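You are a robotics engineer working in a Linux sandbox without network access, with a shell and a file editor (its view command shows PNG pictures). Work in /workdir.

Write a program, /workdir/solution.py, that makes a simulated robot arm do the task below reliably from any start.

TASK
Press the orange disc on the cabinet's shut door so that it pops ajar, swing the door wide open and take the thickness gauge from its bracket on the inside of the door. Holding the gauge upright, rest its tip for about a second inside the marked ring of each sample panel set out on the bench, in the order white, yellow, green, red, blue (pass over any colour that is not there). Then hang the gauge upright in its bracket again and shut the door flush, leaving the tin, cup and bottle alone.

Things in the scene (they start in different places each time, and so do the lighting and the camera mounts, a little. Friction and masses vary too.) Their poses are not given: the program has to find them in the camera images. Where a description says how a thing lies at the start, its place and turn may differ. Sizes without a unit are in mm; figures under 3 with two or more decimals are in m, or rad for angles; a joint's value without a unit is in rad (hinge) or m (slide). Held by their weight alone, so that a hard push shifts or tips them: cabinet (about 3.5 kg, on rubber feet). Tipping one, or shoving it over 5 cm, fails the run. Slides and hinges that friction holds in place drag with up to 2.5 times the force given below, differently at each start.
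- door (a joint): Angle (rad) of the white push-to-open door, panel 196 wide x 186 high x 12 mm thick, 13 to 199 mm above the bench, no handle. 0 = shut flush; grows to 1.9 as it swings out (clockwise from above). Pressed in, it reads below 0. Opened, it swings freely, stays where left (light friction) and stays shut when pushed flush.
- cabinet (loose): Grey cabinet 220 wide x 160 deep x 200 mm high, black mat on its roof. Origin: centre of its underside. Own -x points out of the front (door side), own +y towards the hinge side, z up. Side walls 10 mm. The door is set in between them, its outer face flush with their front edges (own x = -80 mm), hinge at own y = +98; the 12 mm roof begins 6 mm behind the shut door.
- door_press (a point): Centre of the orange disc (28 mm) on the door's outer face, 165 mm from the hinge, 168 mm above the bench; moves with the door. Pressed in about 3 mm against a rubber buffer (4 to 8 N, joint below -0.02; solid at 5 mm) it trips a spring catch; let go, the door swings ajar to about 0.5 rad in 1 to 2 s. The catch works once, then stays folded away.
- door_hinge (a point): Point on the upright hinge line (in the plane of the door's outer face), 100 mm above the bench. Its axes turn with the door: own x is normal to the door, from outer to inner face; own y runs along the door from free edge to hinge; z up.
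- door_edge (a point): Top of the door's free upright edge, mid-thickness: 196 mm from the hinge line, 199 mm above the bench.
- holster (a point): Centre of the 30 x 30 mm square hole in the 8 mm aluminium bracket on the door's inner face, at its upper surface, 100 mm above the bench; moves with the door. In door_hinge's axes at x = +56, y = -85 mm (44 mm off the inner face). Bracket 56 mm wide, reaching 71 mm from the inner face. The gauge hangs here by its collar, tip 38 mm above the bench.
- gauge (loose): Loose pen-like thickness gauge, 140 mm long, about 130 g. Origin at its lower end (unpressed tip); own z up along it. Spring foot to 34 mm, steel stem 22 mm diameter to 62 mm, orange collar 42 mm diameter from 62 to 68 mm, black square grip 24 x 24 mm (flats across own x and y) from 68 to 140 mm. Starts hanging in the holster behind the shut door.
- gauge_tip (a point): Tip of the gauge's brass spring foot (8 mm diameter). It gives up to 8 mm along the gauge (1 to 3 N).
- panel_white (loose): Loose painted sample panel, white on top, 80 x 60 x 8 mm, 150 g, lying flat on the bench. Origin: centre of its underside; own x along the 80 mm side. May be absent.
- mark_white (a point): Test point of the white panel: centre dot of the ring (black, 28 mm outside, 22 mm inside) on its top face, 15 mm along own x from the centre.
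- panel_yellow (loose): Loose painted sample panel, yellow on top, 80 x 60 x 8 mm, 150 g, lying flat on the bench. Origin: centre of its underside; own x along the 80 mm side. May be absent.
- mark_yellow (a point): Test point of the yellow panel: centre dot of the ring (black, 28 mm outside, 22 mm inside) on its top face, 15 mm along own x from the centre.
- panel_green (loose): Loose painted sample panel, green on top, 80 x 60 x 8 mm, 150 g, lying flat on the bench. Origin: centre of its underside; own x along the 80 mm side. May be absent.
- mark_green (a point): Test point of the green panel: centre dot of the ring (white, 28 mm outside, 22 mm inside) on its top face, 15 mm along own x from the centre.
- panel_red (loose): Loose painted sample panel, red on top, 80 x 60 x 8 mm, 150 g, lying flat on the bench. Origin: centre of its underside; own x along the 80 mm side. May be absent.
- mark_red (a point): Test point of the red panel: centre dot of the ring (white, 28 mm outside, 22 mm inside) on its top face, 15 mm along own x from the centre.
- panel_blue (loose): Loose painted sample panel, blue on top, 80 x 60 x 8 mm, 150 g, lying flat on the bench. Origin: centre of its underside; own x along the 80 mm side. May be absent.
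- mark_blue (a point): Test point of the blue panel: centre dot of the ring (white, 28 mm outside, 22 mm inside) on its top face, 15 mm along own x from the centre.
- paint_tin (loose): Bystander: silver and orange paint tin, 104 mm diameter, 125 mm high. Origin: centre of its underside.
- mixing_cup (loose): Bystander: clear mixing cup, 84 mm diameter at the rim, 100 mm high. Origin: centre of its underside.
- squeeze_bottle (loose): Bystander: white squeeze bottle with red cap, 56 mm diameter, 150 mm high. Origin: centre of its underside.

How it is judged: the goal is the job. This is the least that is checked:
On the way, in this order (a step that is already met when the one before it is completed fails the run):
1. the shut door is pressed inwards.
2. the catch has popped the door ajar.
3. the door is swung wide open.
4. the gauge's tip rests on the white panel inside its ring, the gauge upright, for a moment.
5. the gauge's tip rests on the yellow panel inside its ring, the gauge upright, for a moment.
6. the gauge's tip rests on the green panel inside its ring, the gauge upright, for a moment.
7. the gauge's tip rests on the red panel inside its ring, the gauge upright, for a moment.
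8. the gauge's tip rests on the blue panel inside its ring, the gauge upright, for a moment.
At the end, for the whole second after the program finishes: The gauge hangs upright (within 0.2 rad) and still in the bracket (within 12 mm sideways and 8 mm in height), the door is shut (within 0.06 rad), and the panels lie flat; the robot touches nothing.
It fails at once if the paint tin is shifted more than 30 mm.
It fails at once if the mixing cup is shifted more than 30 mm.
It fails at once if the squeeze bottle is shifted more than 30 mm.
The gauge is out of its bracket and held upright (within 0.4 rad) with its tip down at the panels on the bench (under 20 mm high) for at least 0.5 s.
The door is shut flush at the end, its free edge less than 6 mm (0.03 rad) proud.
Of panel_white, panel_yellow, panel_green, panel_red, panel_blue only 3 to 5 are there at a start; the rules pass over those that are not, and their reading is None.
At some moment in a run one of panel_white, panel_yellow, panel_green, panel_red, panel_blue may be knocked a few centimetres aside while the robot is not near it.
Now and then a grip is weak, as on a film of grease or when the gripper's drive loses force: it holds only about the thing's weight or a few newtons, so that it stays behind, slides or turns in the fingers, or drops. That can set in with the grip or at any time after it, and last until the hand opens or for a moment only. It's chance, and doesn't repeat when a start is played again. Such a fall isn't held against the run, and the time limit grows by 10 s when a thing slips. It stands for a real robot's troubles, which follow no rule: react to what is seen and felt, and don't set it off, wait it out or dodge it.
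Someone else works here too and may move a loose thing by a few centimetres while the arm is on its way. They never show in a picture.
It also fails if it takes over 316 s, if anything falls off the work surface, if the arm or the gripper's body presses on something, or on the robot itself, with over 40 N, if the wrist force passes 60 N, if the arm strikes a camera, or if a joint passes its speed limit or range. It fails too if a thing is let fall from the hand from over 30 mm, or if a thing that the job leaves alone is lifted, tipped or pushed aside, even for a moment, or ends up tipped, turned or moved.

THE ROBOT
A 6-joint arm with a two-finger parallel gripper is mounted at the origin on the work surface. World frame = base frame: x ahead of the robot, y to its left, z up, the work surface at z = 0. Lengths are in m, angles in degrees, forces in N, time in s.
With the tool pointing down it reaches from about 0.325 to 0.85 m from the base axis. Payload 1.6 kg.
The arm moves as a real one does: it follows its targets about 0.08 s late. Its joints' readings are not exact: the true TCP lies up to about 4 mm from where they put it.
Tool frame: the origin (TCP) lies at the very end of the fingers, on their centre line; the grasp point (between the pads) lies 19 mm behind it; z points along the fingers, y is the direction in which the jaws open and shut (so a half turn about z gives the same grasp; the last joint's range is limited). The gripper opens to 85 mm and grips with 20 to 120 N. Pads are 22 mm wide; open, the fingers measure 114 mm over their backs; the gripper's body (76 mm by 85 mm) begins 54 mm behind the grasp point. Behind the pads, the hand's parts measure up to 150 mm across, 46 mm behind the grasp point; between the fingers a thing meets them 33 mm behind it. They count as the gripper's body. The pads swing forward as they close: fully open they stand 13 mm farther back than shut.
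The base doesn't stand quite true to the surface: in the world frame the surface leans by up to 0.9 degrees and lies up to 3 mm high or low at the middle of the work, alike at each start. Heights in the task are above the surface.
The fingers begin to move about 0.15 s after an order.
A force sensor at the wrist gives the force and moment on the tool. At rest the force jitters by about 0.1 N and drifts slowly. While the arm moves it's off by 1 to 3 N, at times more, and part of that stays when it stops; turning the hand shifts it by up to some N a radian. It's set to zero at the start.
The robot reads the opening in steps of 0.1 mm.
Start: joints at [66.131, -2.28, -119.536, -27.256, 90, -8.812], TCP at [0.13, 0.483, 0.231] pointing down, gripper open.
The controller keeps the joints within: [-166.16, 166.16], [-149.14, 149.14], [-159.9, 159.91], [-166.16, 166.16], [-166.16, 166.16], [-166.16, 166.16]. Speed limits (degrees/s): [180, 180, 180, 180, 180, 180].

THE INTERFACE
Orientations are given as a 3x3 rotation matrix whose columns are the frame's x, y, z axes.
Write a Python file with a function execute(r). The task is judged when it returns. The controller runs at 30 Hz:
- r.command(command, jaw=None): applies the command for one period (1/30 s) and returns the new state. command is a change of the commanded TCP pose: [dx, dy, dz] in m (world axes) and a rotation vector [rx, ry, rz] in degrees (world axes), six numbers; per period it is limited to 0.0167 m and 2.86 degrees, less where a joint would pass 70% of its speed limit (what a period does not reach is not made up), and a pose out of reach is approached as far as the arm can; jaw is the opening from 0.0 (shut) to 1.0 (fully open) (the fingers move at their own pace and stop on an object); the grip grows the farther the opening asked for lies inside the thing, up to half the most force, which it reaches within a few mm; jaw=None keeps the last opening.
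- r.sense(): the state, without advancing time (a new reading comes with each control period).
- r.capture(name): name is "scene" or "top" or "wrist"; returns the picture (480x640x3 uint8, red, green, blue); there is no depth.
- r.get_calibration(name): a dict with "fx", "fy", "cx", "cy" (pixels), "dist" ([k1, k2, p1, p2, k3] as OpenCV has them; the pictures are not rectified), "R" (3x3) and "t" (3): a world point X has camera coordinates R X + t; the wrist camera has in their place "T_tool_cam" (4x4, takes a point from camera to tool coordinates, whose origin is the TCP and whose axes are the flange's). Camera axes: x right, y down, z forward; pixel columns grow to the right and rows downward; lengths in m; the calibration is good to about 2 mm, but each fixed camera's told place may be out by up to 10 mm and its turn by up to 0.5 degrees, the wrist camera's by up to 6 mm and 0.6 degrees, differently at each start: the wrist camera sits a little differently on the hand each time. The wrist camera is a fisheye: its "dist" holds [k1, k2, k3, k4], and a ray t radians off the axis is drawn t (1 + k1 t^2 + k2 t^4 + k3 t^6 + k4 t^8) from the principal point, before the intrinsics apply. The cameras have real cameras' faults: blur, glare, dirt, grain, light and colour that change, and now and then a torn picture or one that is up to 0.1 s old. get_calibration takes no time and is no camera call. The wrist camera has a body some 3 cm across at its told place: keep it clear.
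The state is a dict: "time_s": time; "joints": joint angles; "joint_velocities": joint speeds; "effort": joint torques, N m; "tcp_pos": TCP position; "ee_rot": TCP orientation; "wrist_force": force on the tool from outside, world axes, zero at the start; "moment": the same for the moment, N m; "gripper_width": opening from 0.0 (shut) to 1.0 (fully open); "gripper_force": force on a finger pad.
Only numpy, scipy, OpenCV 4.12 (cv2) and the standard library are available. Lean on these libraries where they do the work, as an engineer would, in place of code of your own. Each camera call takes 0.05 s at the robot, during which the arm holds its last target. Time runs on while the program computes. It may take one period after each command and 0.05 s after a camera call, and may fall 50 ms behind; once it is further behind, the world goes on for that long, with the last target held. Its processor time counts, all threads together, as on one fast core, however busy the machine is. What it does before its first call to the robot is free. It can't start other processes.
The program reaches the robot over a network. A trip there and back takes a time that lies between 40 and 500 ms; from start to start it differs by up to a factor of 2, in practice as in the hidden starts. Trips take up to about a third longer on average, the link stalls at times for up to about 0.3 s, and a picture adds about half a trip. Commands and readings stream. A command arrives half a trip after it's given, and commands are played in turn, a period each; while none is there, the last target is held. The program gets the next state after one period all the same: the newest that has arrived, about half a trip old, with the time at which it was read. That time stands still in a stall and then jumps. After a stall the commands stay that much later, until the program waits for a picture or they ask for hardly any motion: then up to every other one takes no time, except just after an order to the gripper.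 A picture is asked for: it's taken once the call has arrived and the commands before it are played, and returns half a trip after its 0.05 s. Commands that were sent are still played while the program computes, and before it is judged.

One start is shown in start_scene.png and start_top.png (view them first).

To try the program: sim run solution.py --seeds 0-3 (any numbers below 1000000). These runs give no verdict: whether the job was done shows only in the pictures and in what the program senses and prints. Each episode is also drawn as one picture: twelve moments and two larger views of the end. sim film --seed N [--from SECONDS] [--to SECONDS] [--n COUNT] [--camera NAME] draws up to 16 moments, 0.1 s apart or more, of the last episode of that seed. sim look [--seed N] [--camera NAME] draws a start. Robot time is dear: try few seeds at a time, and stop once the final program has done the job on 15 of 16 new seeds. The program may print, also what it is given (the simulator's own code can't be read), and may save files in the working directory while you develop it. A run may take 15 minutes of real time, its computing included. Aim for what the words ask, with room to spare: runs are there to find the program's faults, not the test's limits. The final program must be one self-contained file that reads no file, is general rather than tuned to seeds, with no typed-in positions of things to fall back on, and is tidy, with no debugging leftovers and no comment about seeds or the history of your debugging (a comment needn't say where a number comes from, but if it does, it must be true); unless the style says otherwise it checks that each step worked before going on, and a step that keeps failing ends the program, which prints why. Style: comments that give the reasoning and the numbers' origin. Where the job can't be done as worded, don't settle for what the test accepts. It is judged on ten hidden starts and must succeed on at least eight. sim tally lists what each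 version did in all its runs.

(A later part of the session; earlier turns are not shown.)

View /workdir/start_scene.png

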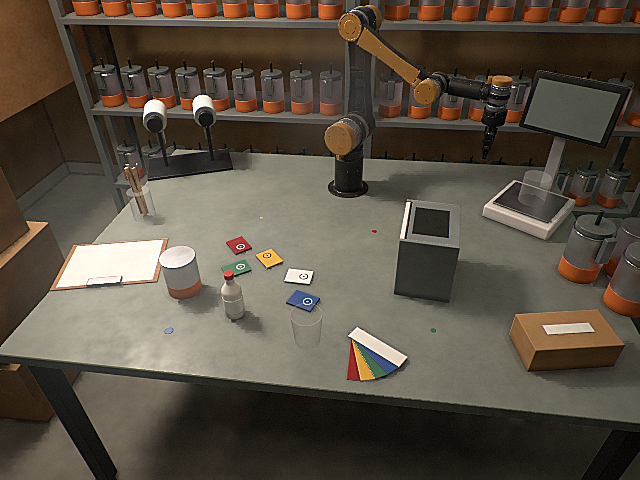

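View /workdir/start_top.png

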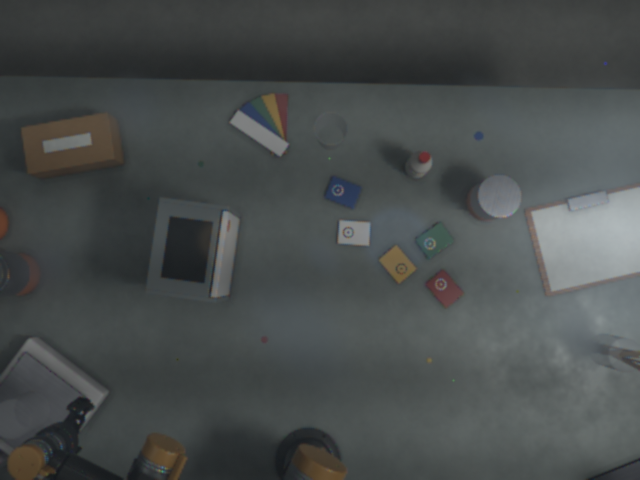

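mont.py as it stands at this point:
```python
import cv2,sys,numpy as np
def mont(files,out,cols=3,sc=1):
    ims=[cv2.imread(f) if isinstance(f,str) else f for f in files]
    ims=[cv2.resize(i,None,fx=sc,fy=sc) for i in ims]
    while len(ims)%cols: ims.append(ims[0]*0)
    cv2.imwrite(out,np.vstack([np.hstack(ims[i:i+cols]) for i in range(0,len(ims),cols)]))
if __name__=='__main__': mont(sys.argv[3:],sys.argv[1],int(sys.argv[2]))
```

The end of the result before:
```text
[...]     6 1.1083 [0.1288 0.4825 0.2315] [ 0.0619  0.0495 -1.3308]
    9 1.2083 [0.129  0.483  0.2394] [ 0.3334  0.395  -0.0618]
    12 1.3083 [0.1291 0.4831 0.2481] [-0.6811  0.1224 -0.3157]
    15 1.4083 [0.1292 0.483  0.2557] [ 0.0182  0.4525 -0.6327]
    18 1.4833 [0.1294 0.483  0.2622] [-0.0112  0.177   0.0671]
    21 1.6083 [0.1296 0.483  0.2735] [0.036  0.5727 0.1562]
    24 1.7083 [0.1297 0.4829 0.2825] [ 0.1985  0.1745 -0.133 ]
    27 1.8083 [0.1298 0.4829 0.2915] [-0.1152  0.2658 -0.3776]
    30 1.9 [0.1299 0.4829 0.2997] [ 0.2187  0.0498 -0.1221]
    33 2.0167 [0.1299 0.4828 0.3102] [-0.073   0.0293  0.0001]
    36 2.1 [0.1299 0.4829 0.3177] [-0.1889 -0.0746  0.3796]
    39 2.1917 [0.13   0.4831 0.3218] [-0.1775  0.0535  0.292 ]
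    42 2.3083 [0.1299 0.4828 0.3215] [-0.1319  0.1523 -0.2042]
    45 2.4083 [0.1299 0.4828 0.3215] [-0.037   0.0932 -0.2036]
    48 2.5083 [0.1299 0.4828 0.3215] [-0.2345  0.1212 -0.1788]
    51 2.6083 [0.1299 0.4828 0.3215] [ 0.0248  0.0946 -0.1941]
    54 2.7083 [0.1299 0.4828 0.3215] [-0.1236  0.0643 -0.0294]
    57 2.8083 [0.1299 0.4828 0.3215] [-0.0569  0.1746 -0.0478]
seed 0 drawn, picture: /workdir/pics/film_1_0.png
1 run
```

```bash
cd /workdir; cat > a0.py <<'E'
import numpy as np, cv2, pickle
cal,ims,log=pickle.load(open('d/p0.pkl','rb'))
c=cal['top']
def bp(u,v,z):
    R=c['R'];o=-R.T@c['t'];d=R.T@np.array([(u-c['cx'])/c['fx'],(v-c['cy'])/c['fy'],1]);return o+d*(z-o[2])/d[2]
for p in [(146,265,.2),(135,357,.2),(86,272,.2),(131,277,.2),(123,343,.2),(76,339,.2),(362,208,.008),(417,238,.008),(366,296,.008),(399,172,.15),(482,214,.125),(322,148,.1),(605,350,.1)]: print(p,bp(*p).round(3))
im=ims['top'][220:400,20:220,::-1]
cv2.imwrite('t.png',cv2.resize(im,None,fx=5,fy=5,interpolation=cv2.INTER_CUBIC))
print(-cal['scene']['R'].T@cal['scene']['t'],-c['R'].T@c['t'])
E
python a0.py
```

View /workdir/t.png

```text
(146, 265, 0.2) [0.517 0.35  0.2  ]
(135, 357, 0.2) [0.317 0.372 0.2  ]
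(86, 272, 0.2) [0.503 0.483 0.2  ]
(131, 277, 0.2) [0.491 0.383 0.2  ]
(123, 343, 0.2) [0.347 0.398 0.2  ]
(76, 339, 0.2) [0.357 0.501 0.2  ]
(362, 208, 0.008) [ 0.664 -0.144  0.008]
(417, 238, 0.008) [ 0.586 -0.282  0.008]
(366, 296, 0.008) [ 0.441 -0.15   0.008]
(399, 172, 0.15) [ 0.729 -0.22   0.15 ]
(482, 214, 0.125) [ 0.632 -0.416  0.125]
(322, 148, 0.1) [ 0.799 -0.043  0.1  ]
(605, 350, 0.1) [ 0.311 -0.699  0.1  ]
[1.64543109 0.1232454  0.95186486] [ 0.46258036 -0.02022811  1.54397313]
```

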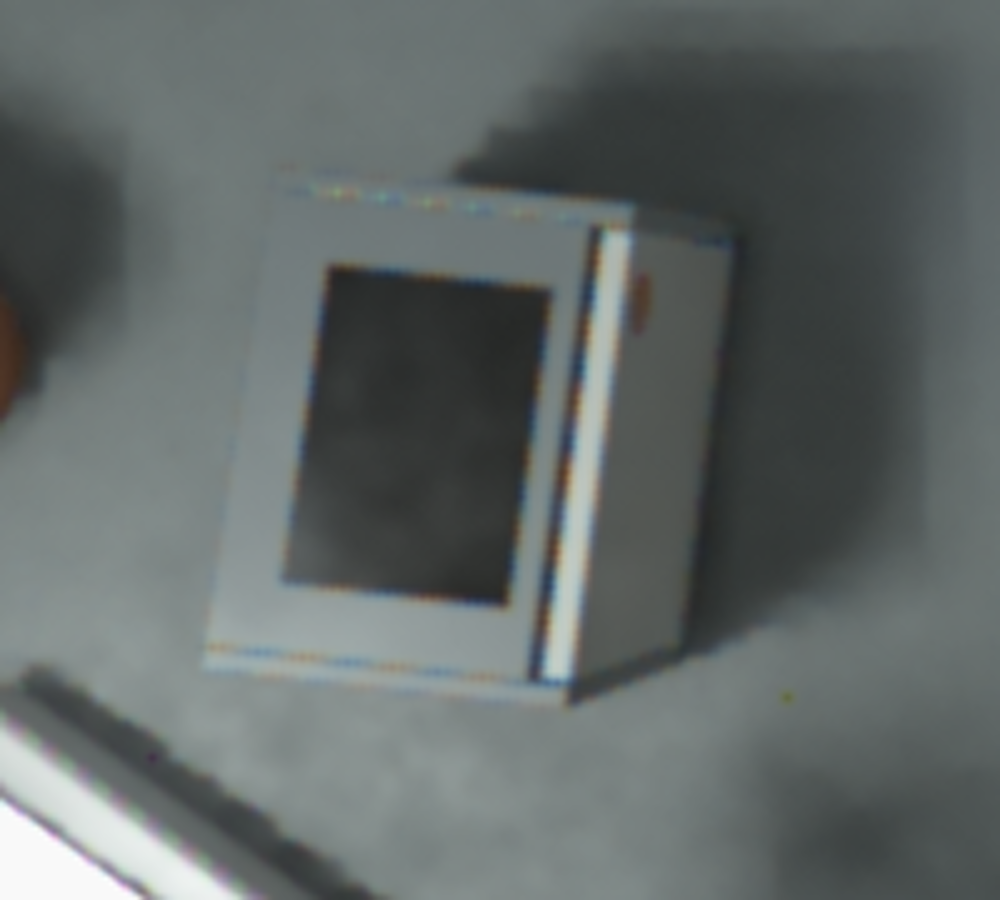

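```bash
cd /workdir; cat > lib0.py <<'E'
import numpy as np, cv2, pickle
from scipy.spatial.transform import Rotation as Rot
np.set_printoptions(precision=4,suppress=True,linewidth=150)
DT=1/30
def Rz(a): return Rot.from_rotvec([0,0,a]).as_matrix()
def down(yaw,tilt=0): return Rz(yaw)@Rot.from_rotvec([0,-tilt,0]).as_matrix()@np.diag([1.,-1,-1])
class Arm:
    def __init__(s,r):
        s.r=r; s.s=r.sense(); s.p=np.array(s.s['tcp_pos']); s.R=np.array(s.s['ee_rot']); s.log=[]; s.shots=[]
        s.cal={n:r.get_calibration(n) for n in ('scene','top','wrist')}
    def step(s,p,R,jaw=None):
        s.s=s.r.command(list(p-s.p)+list(Rot.from_matrix(R@s.R.T).as_rotvec(degrees=True)),jaw); s.p=p;s.R=R
        s.log.append(dict(s.s,cp=p,cR=R))
    def wait(s,t,jaw=None):
        for i in range(int(t*30)): s.step(s.p,s.R,jaw)
    def move(s,p,R=None,v=.2,w=1.0,jaw=None):
        p=np.array(p,float);R=s.R if R is None else R;p0,R0=s.p,s.R
        rv=Rot.from_matrix(R@R0.T).as_rotvec()
        T=max(np.linalg.norm(p-p0)/v*1.5,np.linalg.norm(rv)/w*1.5,.4);n=int(T*30)+1
        for i in range(1,n+1):
            u=i/n;u=u*u*(3-2*u); s.step(p0+u*(p-p0),Rot.from_rotvec(u*rv).as_matrix()@R0,jaw)
    def shot(s,tag,cams=('wrist',)):
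        s.wait(.6)
        for c in cams:
            im=s.r.capture(c); s.wait(.1); s.shots.append((tag,c,im,s.s))
        print(tag,round(s.s['time_s'],1),np.array(s.s['tcp_pos'])-s.p,np.array(s.s['joints']).round(0),np.array(s.s['wrist_force']).round(1))
E
cat > p1b.py <<'E'
def execute(r):
    a=Arm(r); a.shot('start',('top','scene'))
    a.move(a.p+[0,0,.07])
    c=np.array([.42,.39,.28])
    for y in (90,170,90,0,-90):
        a.move(c,down(np.radians(y))); a.shot('cab%d'%y)
    a.move(c+[0,-.15,0],down(0));a.move(c+[0,-.15,-.03],down(np.pi/2)); a.shot('front')
    a.move([.48,.30,.2],down(np.pi/2,.7),jaw=0); a.shot('tilt',('wrist','scene'))
    a.move([.48,.2,.28],down(0),jaw=1)
    a.move([.55,-.15,.25],down(0)); a.shot('pan')
    a.move([.441,-.15,.11],down(0)); a.shot('pan2')
    a.move([.441,-.15,.11],down(-1.5)); a.shot('pan3')
    a.move([.441,-.15,.11],down(0));a.move([.441,-.15,.11],down(1.5)); a.shot('pan4')
    a.move([.441,-.15,.2],down(0))
    a.move([.3,0,.2],down(0)); a.shot('in')
    pickle.dump((a.cal,a.shots,a.log),open('d/p1.pkl','wb'))
E
cat lib0.py p1b.py > p1.py; sim run p1.py --seeds 0
python - <<'E'
import pickle
from mont import mont
cal,sh,log=pickle.load(open('d/p1.pkl','rb'))
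mont([s[2][...,::-1] for s in sh[2:]],'t.png',3)
E
```

View /workdir/t.png

```text
seed 0: ran (50.4 s, 0.1 s of it while the program computed)
  peaks (forces smoothed over 0.04 s; joint_speed as a share of its limit): {'wrist_N': 1.29, 'joint_speed': 0.36}; upsets: ['panel_yellow knocked at 46.1 s']
  printed:
    start 1.4 [-0.  0.  0.] [  66.   -2. -120.  -27.   90.   -9.] [-0.1  0.2  0.1]
    cab90 5.2 [0.0006 0.0009 0.0004] [  35.    6. -102.  -18.   90.  -55.] [-0.5 -0.   0.1]
    cab170 8.4 [0.0011 0.0002 0.0005] [  35.    6. -102.  -18.   90. -135.] [-1.6 -1.2 -0.1]
    cab90 11.5 [0.0011 0.0002 0.0004] [  35.    6. -102.  -18.   90.  -55.] [-0.6  0.1 -0. ]
    cab0 14.9 [0.0011 0.0002 0.0005] [  35.    6. -102.  -18.   90.   35.] [ 1.  -1.3 -0.1]
    cab-90 18.3 [0.0011 0.0002 0.0005] [  35.    6. -102.  -18.   90.  125.] [-0.1 -2.8 -0.2]
    front 24.1 [0.0011 0.0002 0.0005] [  21.   -6. -120.  -24.   90.  -69.] [-0.4  0.   0. ]
    tilt 26.6 [0.0009 0.0003 0.0004] [   9.   12. -128.  -57.  130.  -78.] [-0.6 -0.2  1. ]
    pan 32.8 [0.0014 0.0015 0.0005] [ -23.    7. -106.  -23.   90.  -23.] [ 1.1 -1.3  0.2]
    pan2 35.2 [0.0011 0.0002 0.0006] [ -28.    8. -135.  -53.   90.  -28.] [ 1.1 -1.1  0.1]
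    pan3 38.5 [0.0011 0.0003 0.0004] [ -28.    8. -135.  -53.   90.   58.] [ 0.1 -2.8  0.2]
    pan4 44.1 [0.001  0.0002 0.0004] [ -28.    8. -135.  -53.   90. -114.] [-0.2  0.1  0. ]
    in 48.9 [0.0011 0.0004 0.0006] [ -15.  -41. -148.  -17.   90.  -15.] [ 1.2 -1.3  0. ]
seed 0 drawn, picture: /workdir/pics/film_2_0.png
1 run
```

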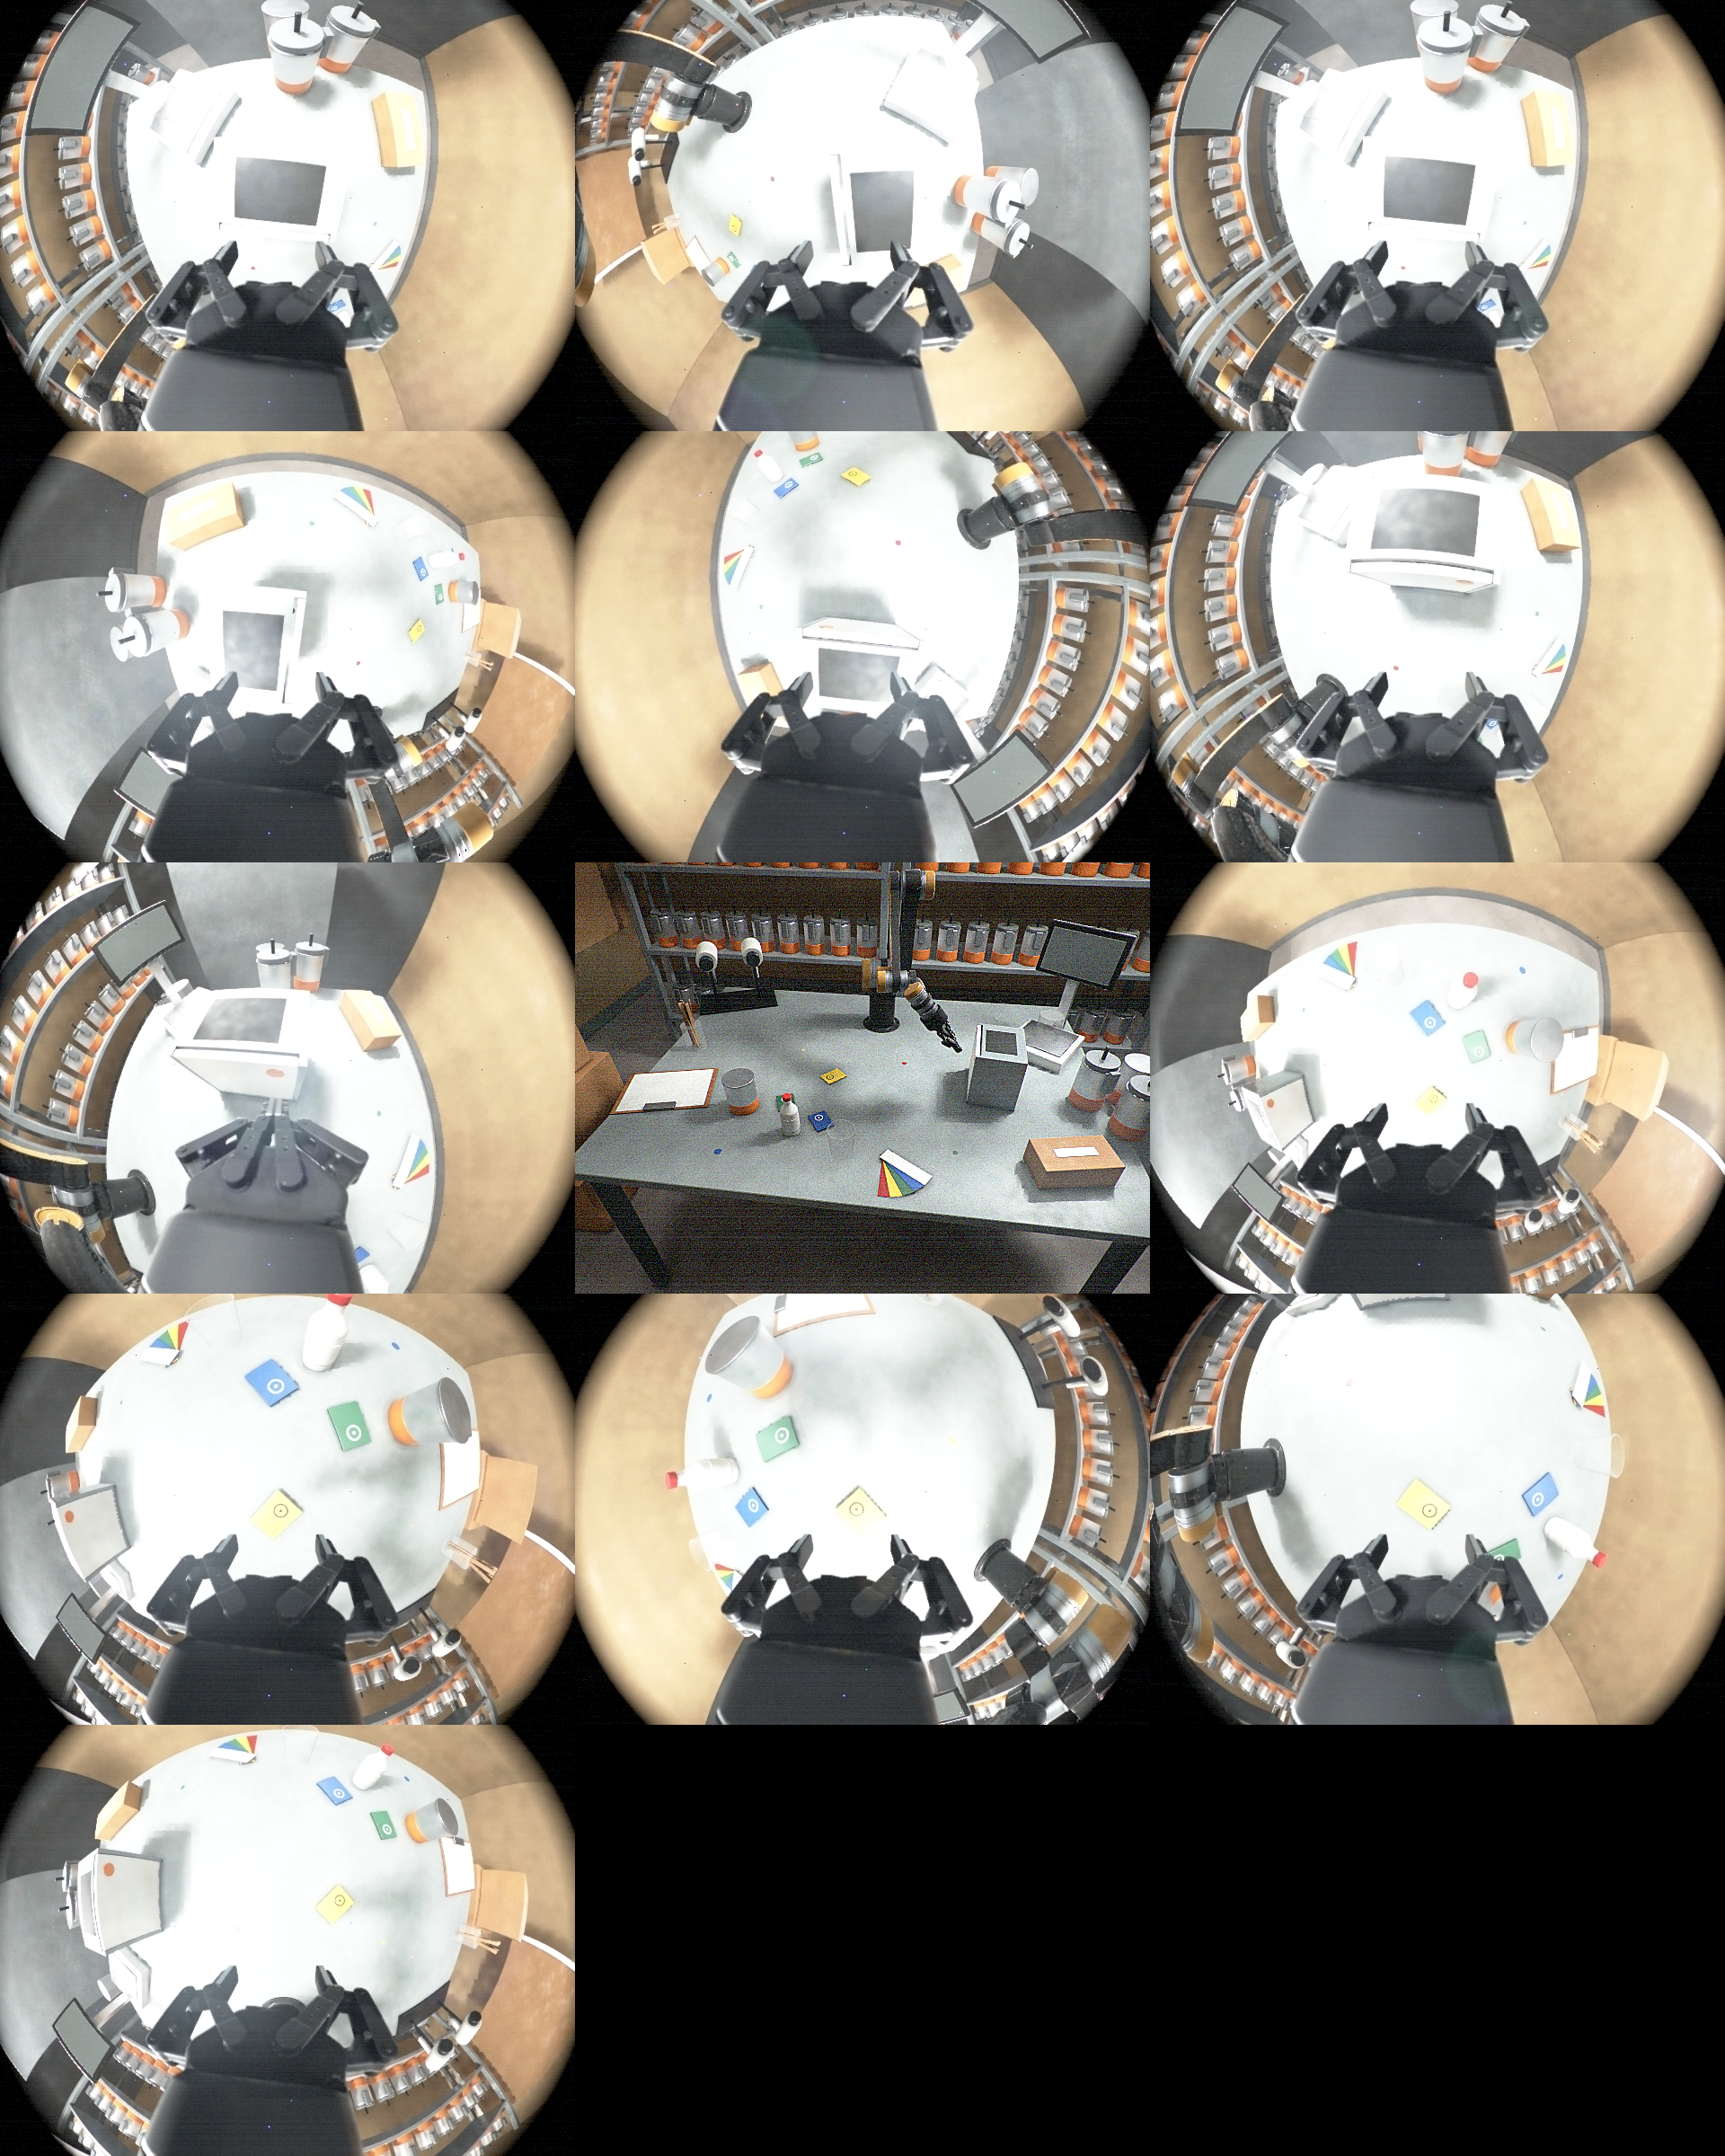

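```bash
cd /workdir; cat > vis0.py <<'E'
import numpy as np, cv2, pickle
from scipy.spatial.transform import Rotation as Rot
from scipy.optimize import least_squares
from scipy.ndimage import map_coordinates
np.set_printoptions(precision=4,suppress=True,linewidth=150)
def Rz(a): return Rot.from_rotvec([0,0,a]).as_matrix()
def proj(cal,s,P,he=np.zeros(6)):
    if 'R' in cal:
        X=P@cal['R'].T+cal['t']; u=X[:,:2]/X[:,2:]
    else:
        T=cal['T_tool_cam']; X=(P-s['tcp_pos'])@s['ee_rot']
        X=(X-T[:3,3]-he[:3])@(Rot.from_rotvec(he[3:]).as_matrix()@T[:3,:3])
        rho=np.hypot(X[:,0],X[:,1]);t=np.arctan2(rho,X[:,2]);k=cal['dist']
        u=X[:,:2]*(t*(1+k[0]*t**2+k[1]*t**4)/rho)[:,None]
    return u*[cal['fx'],cal['fy']]+[cal['cx'],cal['cy']]
E
cat > a1.py <<'E'
from vis0 import *
from mont import mont
cal,sh,log=pickle.load(open('d/p1.pkl','rb'))
V=[s for s in sh if s[1]=='wrist' and s[0] in('cab90','cab170','cab0','cab-90','front','tilt')]
def rect(x,e=0):
    a,b=x[6]/2+e,x[7]/2+e;t=np.linspace(-.85,.85,16);o=np.ones(16)
    L=np.vstack([np.c_[a*o,(b-e)*t],np.c_[-a*o,(b-e)*t],np.c_[(a-e)*t,b*o],np.c_[(a-e)*t,-b*o]])
    return np.c_[L,np.zeros(64)]@(Rot.from_rotvec([x[4],x[5],0]).as_matrix()@Rz(x[3])).T+x[:3]
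x=np.r_[.424,.441,.202,np.pi/2-.1,0,0,.1,.14,np.zeros(6),0]
for rng in (12,6,3,2,2):
    M=[]
    for _,_,im,s in V:
        g=cv2.GaussianBlur(im.astype('f').mean(2),(0,0),.7)
        u=proj(cal['wrist'],s,rect(x),x[8:14]);
        t=u.reshape(4,16,2);t=np.gradient(t,axis=1).reshape(-1,2);n=t[:,::-1]*[1,-1];n/=np.linalg.norm(n,axis=1)[:,None]
        n*=np.sign(((proj(cal['wrist'],s,rect(x,.001),x[8:14])-u)*n).sum(1))[:,None]
        d=np.arange(-rng,rng+.1,.1);q=u[:,None]+n[:,None]*d[None,:,None]
        f=lambda q:map_coordinates(g,[q[...,1],q[...,0]],order=1)
        G=f(q+n[:,None]*.7)-f(q-n[:,None]*.7);k=G.argmax(1);ok=(G.max(1)>15)&(u[:,1]<262)
        M.append((s,q[np.arange(64),k],n,ok))
    def res(x):
        return np.concatenate([(((proj(cal['wrist'],s,rect(x),x[8:14])-q)*n).sum(1)-x[14])[ok]/.3 for s,q,n,ok in M]+[x[8:11]/.003,x[11:14]/.005])
    o=least_squares(res,x,loss='soft_l1',x_scale='jac');x=o.x;print(x,np.median(abs(o.fun))*.3)
print(np.sqrt(np.diag(np.linalg.inv(o.jac.T@o.jac))))
ims=[]
for (_,_,im,s),m in zip(V,M):
    I=cv2.resize(im[...,::-1],None,fx=4,fy=4,interpolation=cv2.INTER_CUBIC);u=proj(cal['wrist'],s,rect(x),x[8:14])
    for p in u: cv2.circle(I,tuple(((p+.5)*4-.5).round().astype(int)),2,(0,0,255),-1)
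    c=(u.mean(0)*4).astype(int);ims.append(I[c[1]-300:c[1]+300,c[0]-320:c[0]+320])
mont(ims[1:],'t.png',3)
E
python a1.py
```

View /workdir/t.png

```text
[ 0.418   0.4389  0.2079  1.4597  0.0128 -0.0018  0.1008  0.1408  0.0031 -0.0028  0.0033 -0.0088  0.0025 -0.0017  0.7616] 0.16849629547096848
[ 0.418   0.4391  0.2078  1.4603  0.0114  0.0007  0.1003  0.1404  0.0033 -0.0022  0.0034 -0.0063  0.0023 -0.0031  0.6173] 0.15720471093433677
[ 0.4179  0.439   0.2078  1.4601  0.013   0.0001  0.1005  0.1406  0.0031 -0.0024  0.0035 -0.007   0.0031 -0.0031  0.6973] 0.16500076483987347
[ 0.4179  0.439   0.2078  1.4601  0.0127  0.0002  0.1005  0.1406  0.0032 -0.0024  0.0035 -0.007   0.0028 -0.0031  0.6894] 0.16820456036412498
[ 0.418   0.439   0.2078  1.4602  0.0125  0.0001  0.1004  0.1406  0.0032 -0.0024  0.0035 -0.0071  0.0027 -0.0031  0.6722] 0.11984876828506774
[0.0001 0.0001 0.0002 0.0014 0.0042 0.0022 0.0007 0.0007 0.0005 0.0005 0.0003 0.0022 0.0018 0.0009 0.2696]
```

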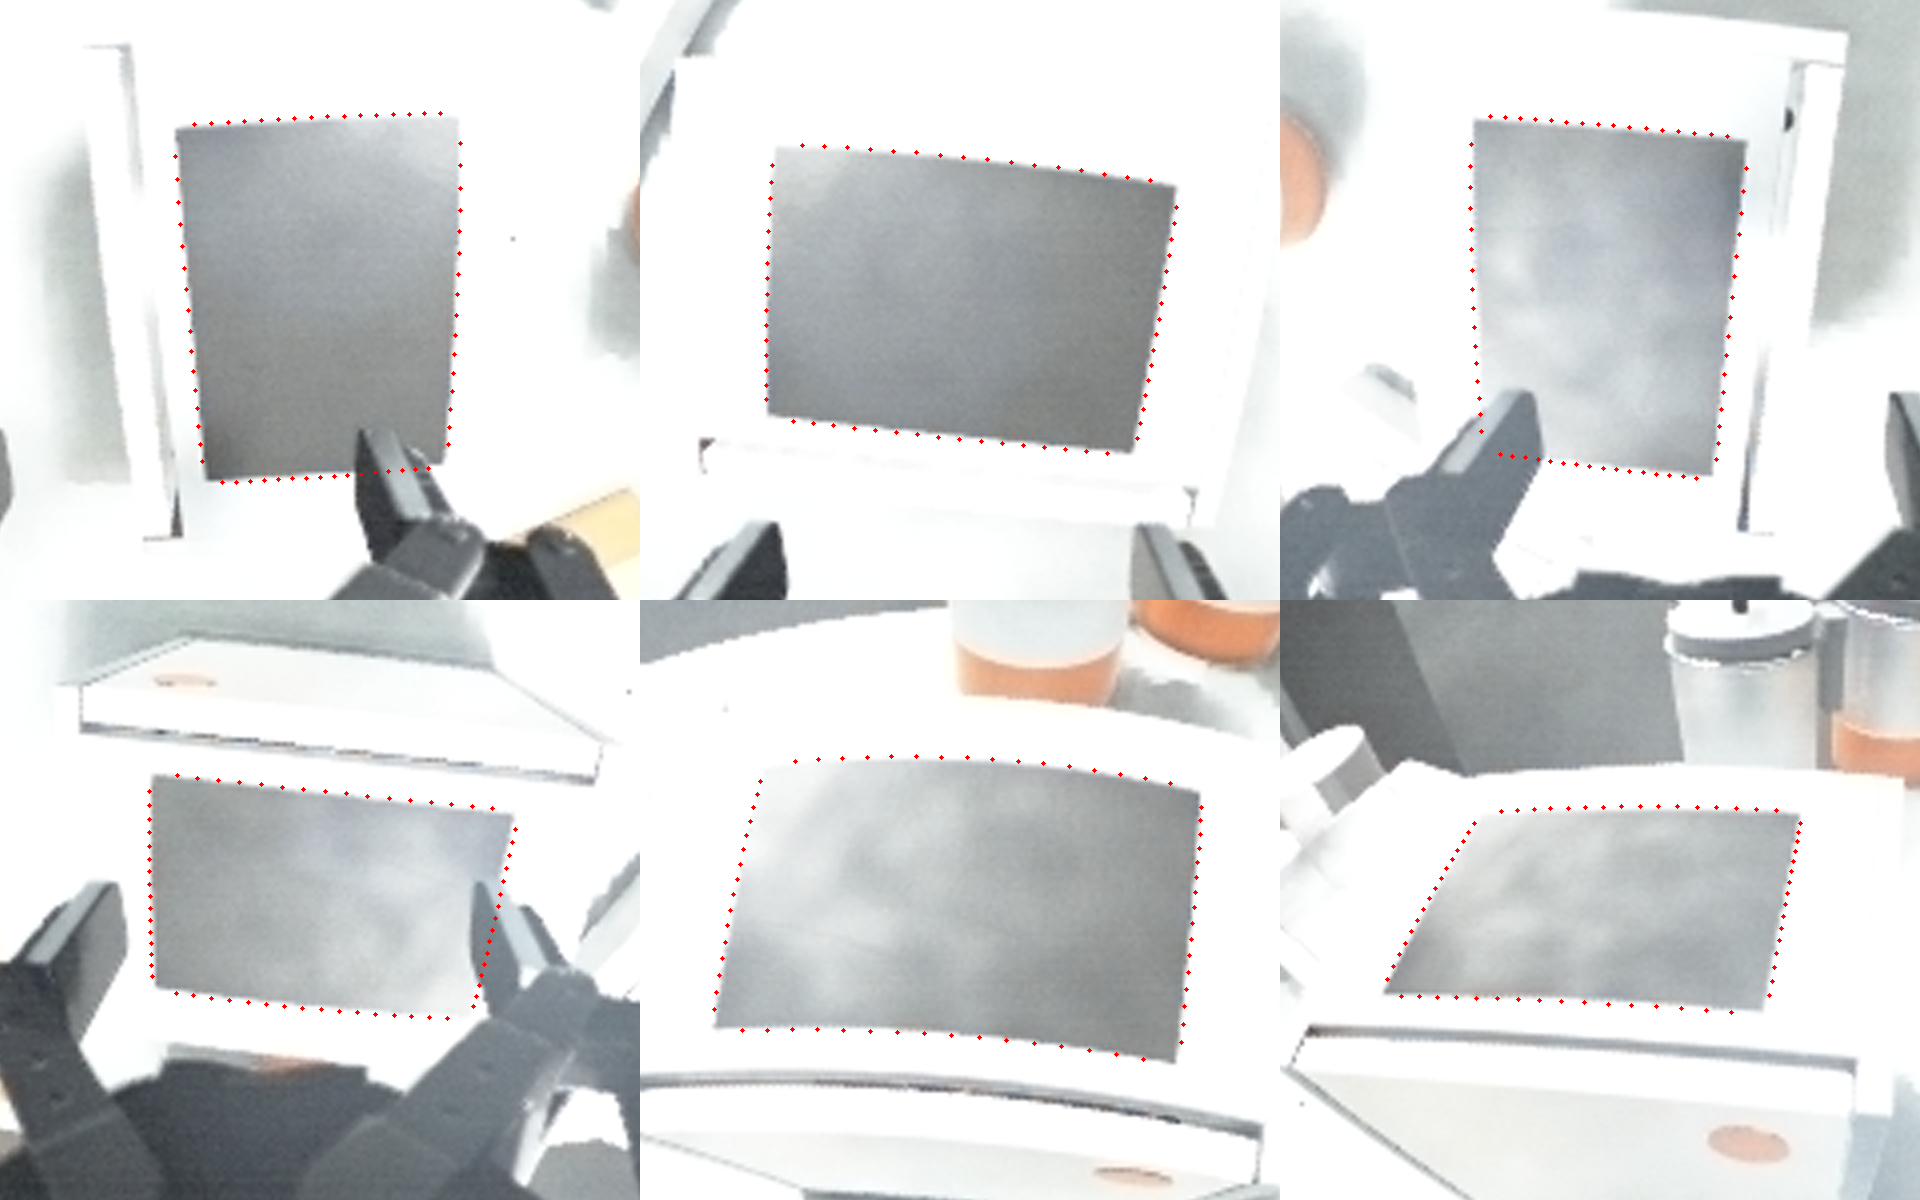

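```bash
cd /workdir; cat > a2.py <<'E'
from vis0 import *
from mont import mont
import sys
cal,sh,log=pickle.load(open('d/p1.pkl','rb'))
x=np.array([ 0.418,0.439,0.2078,1.4602,0.0125,0.0001,0.1004,0.1406,0.0032,-0.0024,0.0035,-0.0071,0.0027,-0.0031])
R=Rot.from_rotvec([x[4],x[5],0]).as_matrix()@Rz(x[3]); off=np.array([float(sys.argv[1]),0,float(sys.argv[2])])
def seg(a,b,n=14): return np.linspace(a,b,n)
a=np.linspace(0,6.28,14)
L=np.vstack([np.c_[-.08+0*a,-.067+.014*np.cos(a),.168+.014*np.sin(a)],seg([-.08,-.098,.199],[-.08,.098,.199]),seg([-.068,-.098,.199],[-.068,.098,.199]),seg([-.062,-.1,.2],[-.062,.1,.2]),seg([-.08,-.11,.2],[.08,-.11,.2]),seg([-.08,.11,.2],[.08,.11,.2]),seg([.08,-.11,.2],[.08,.11,.2]),seg([-.08,-.098,.013],[-.08,.098,.013])])
P=(L-off)@R.T+x[:3];ims=[]
for tag,c,im,s in sh:
  if c=='wrist' and tag in('cab0','cab-90','front','tilt','in','cab170'):
    I=cv2.resize(((im[...,::-1]/255.)**3*255).astype('u1'),None,fx=4,fy=4,interpolation=cv2.INTER_CUBIC);u=proj(cal['wrist'],s,P,x[8:14])
    for p in u: cv2.circle(I,tuple(((p+.5)*4-.5).round().astype(int)),2,(255,0,0),-1)
    c=(u.mean(0)*4).astype(int);ims.append(cv2.getRectSubPix(I,(640,640),tuple(map(float,c))))
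mont(ims,'t.png',3)
E
python a2.py .005 .201
```

View /workdir/t.png

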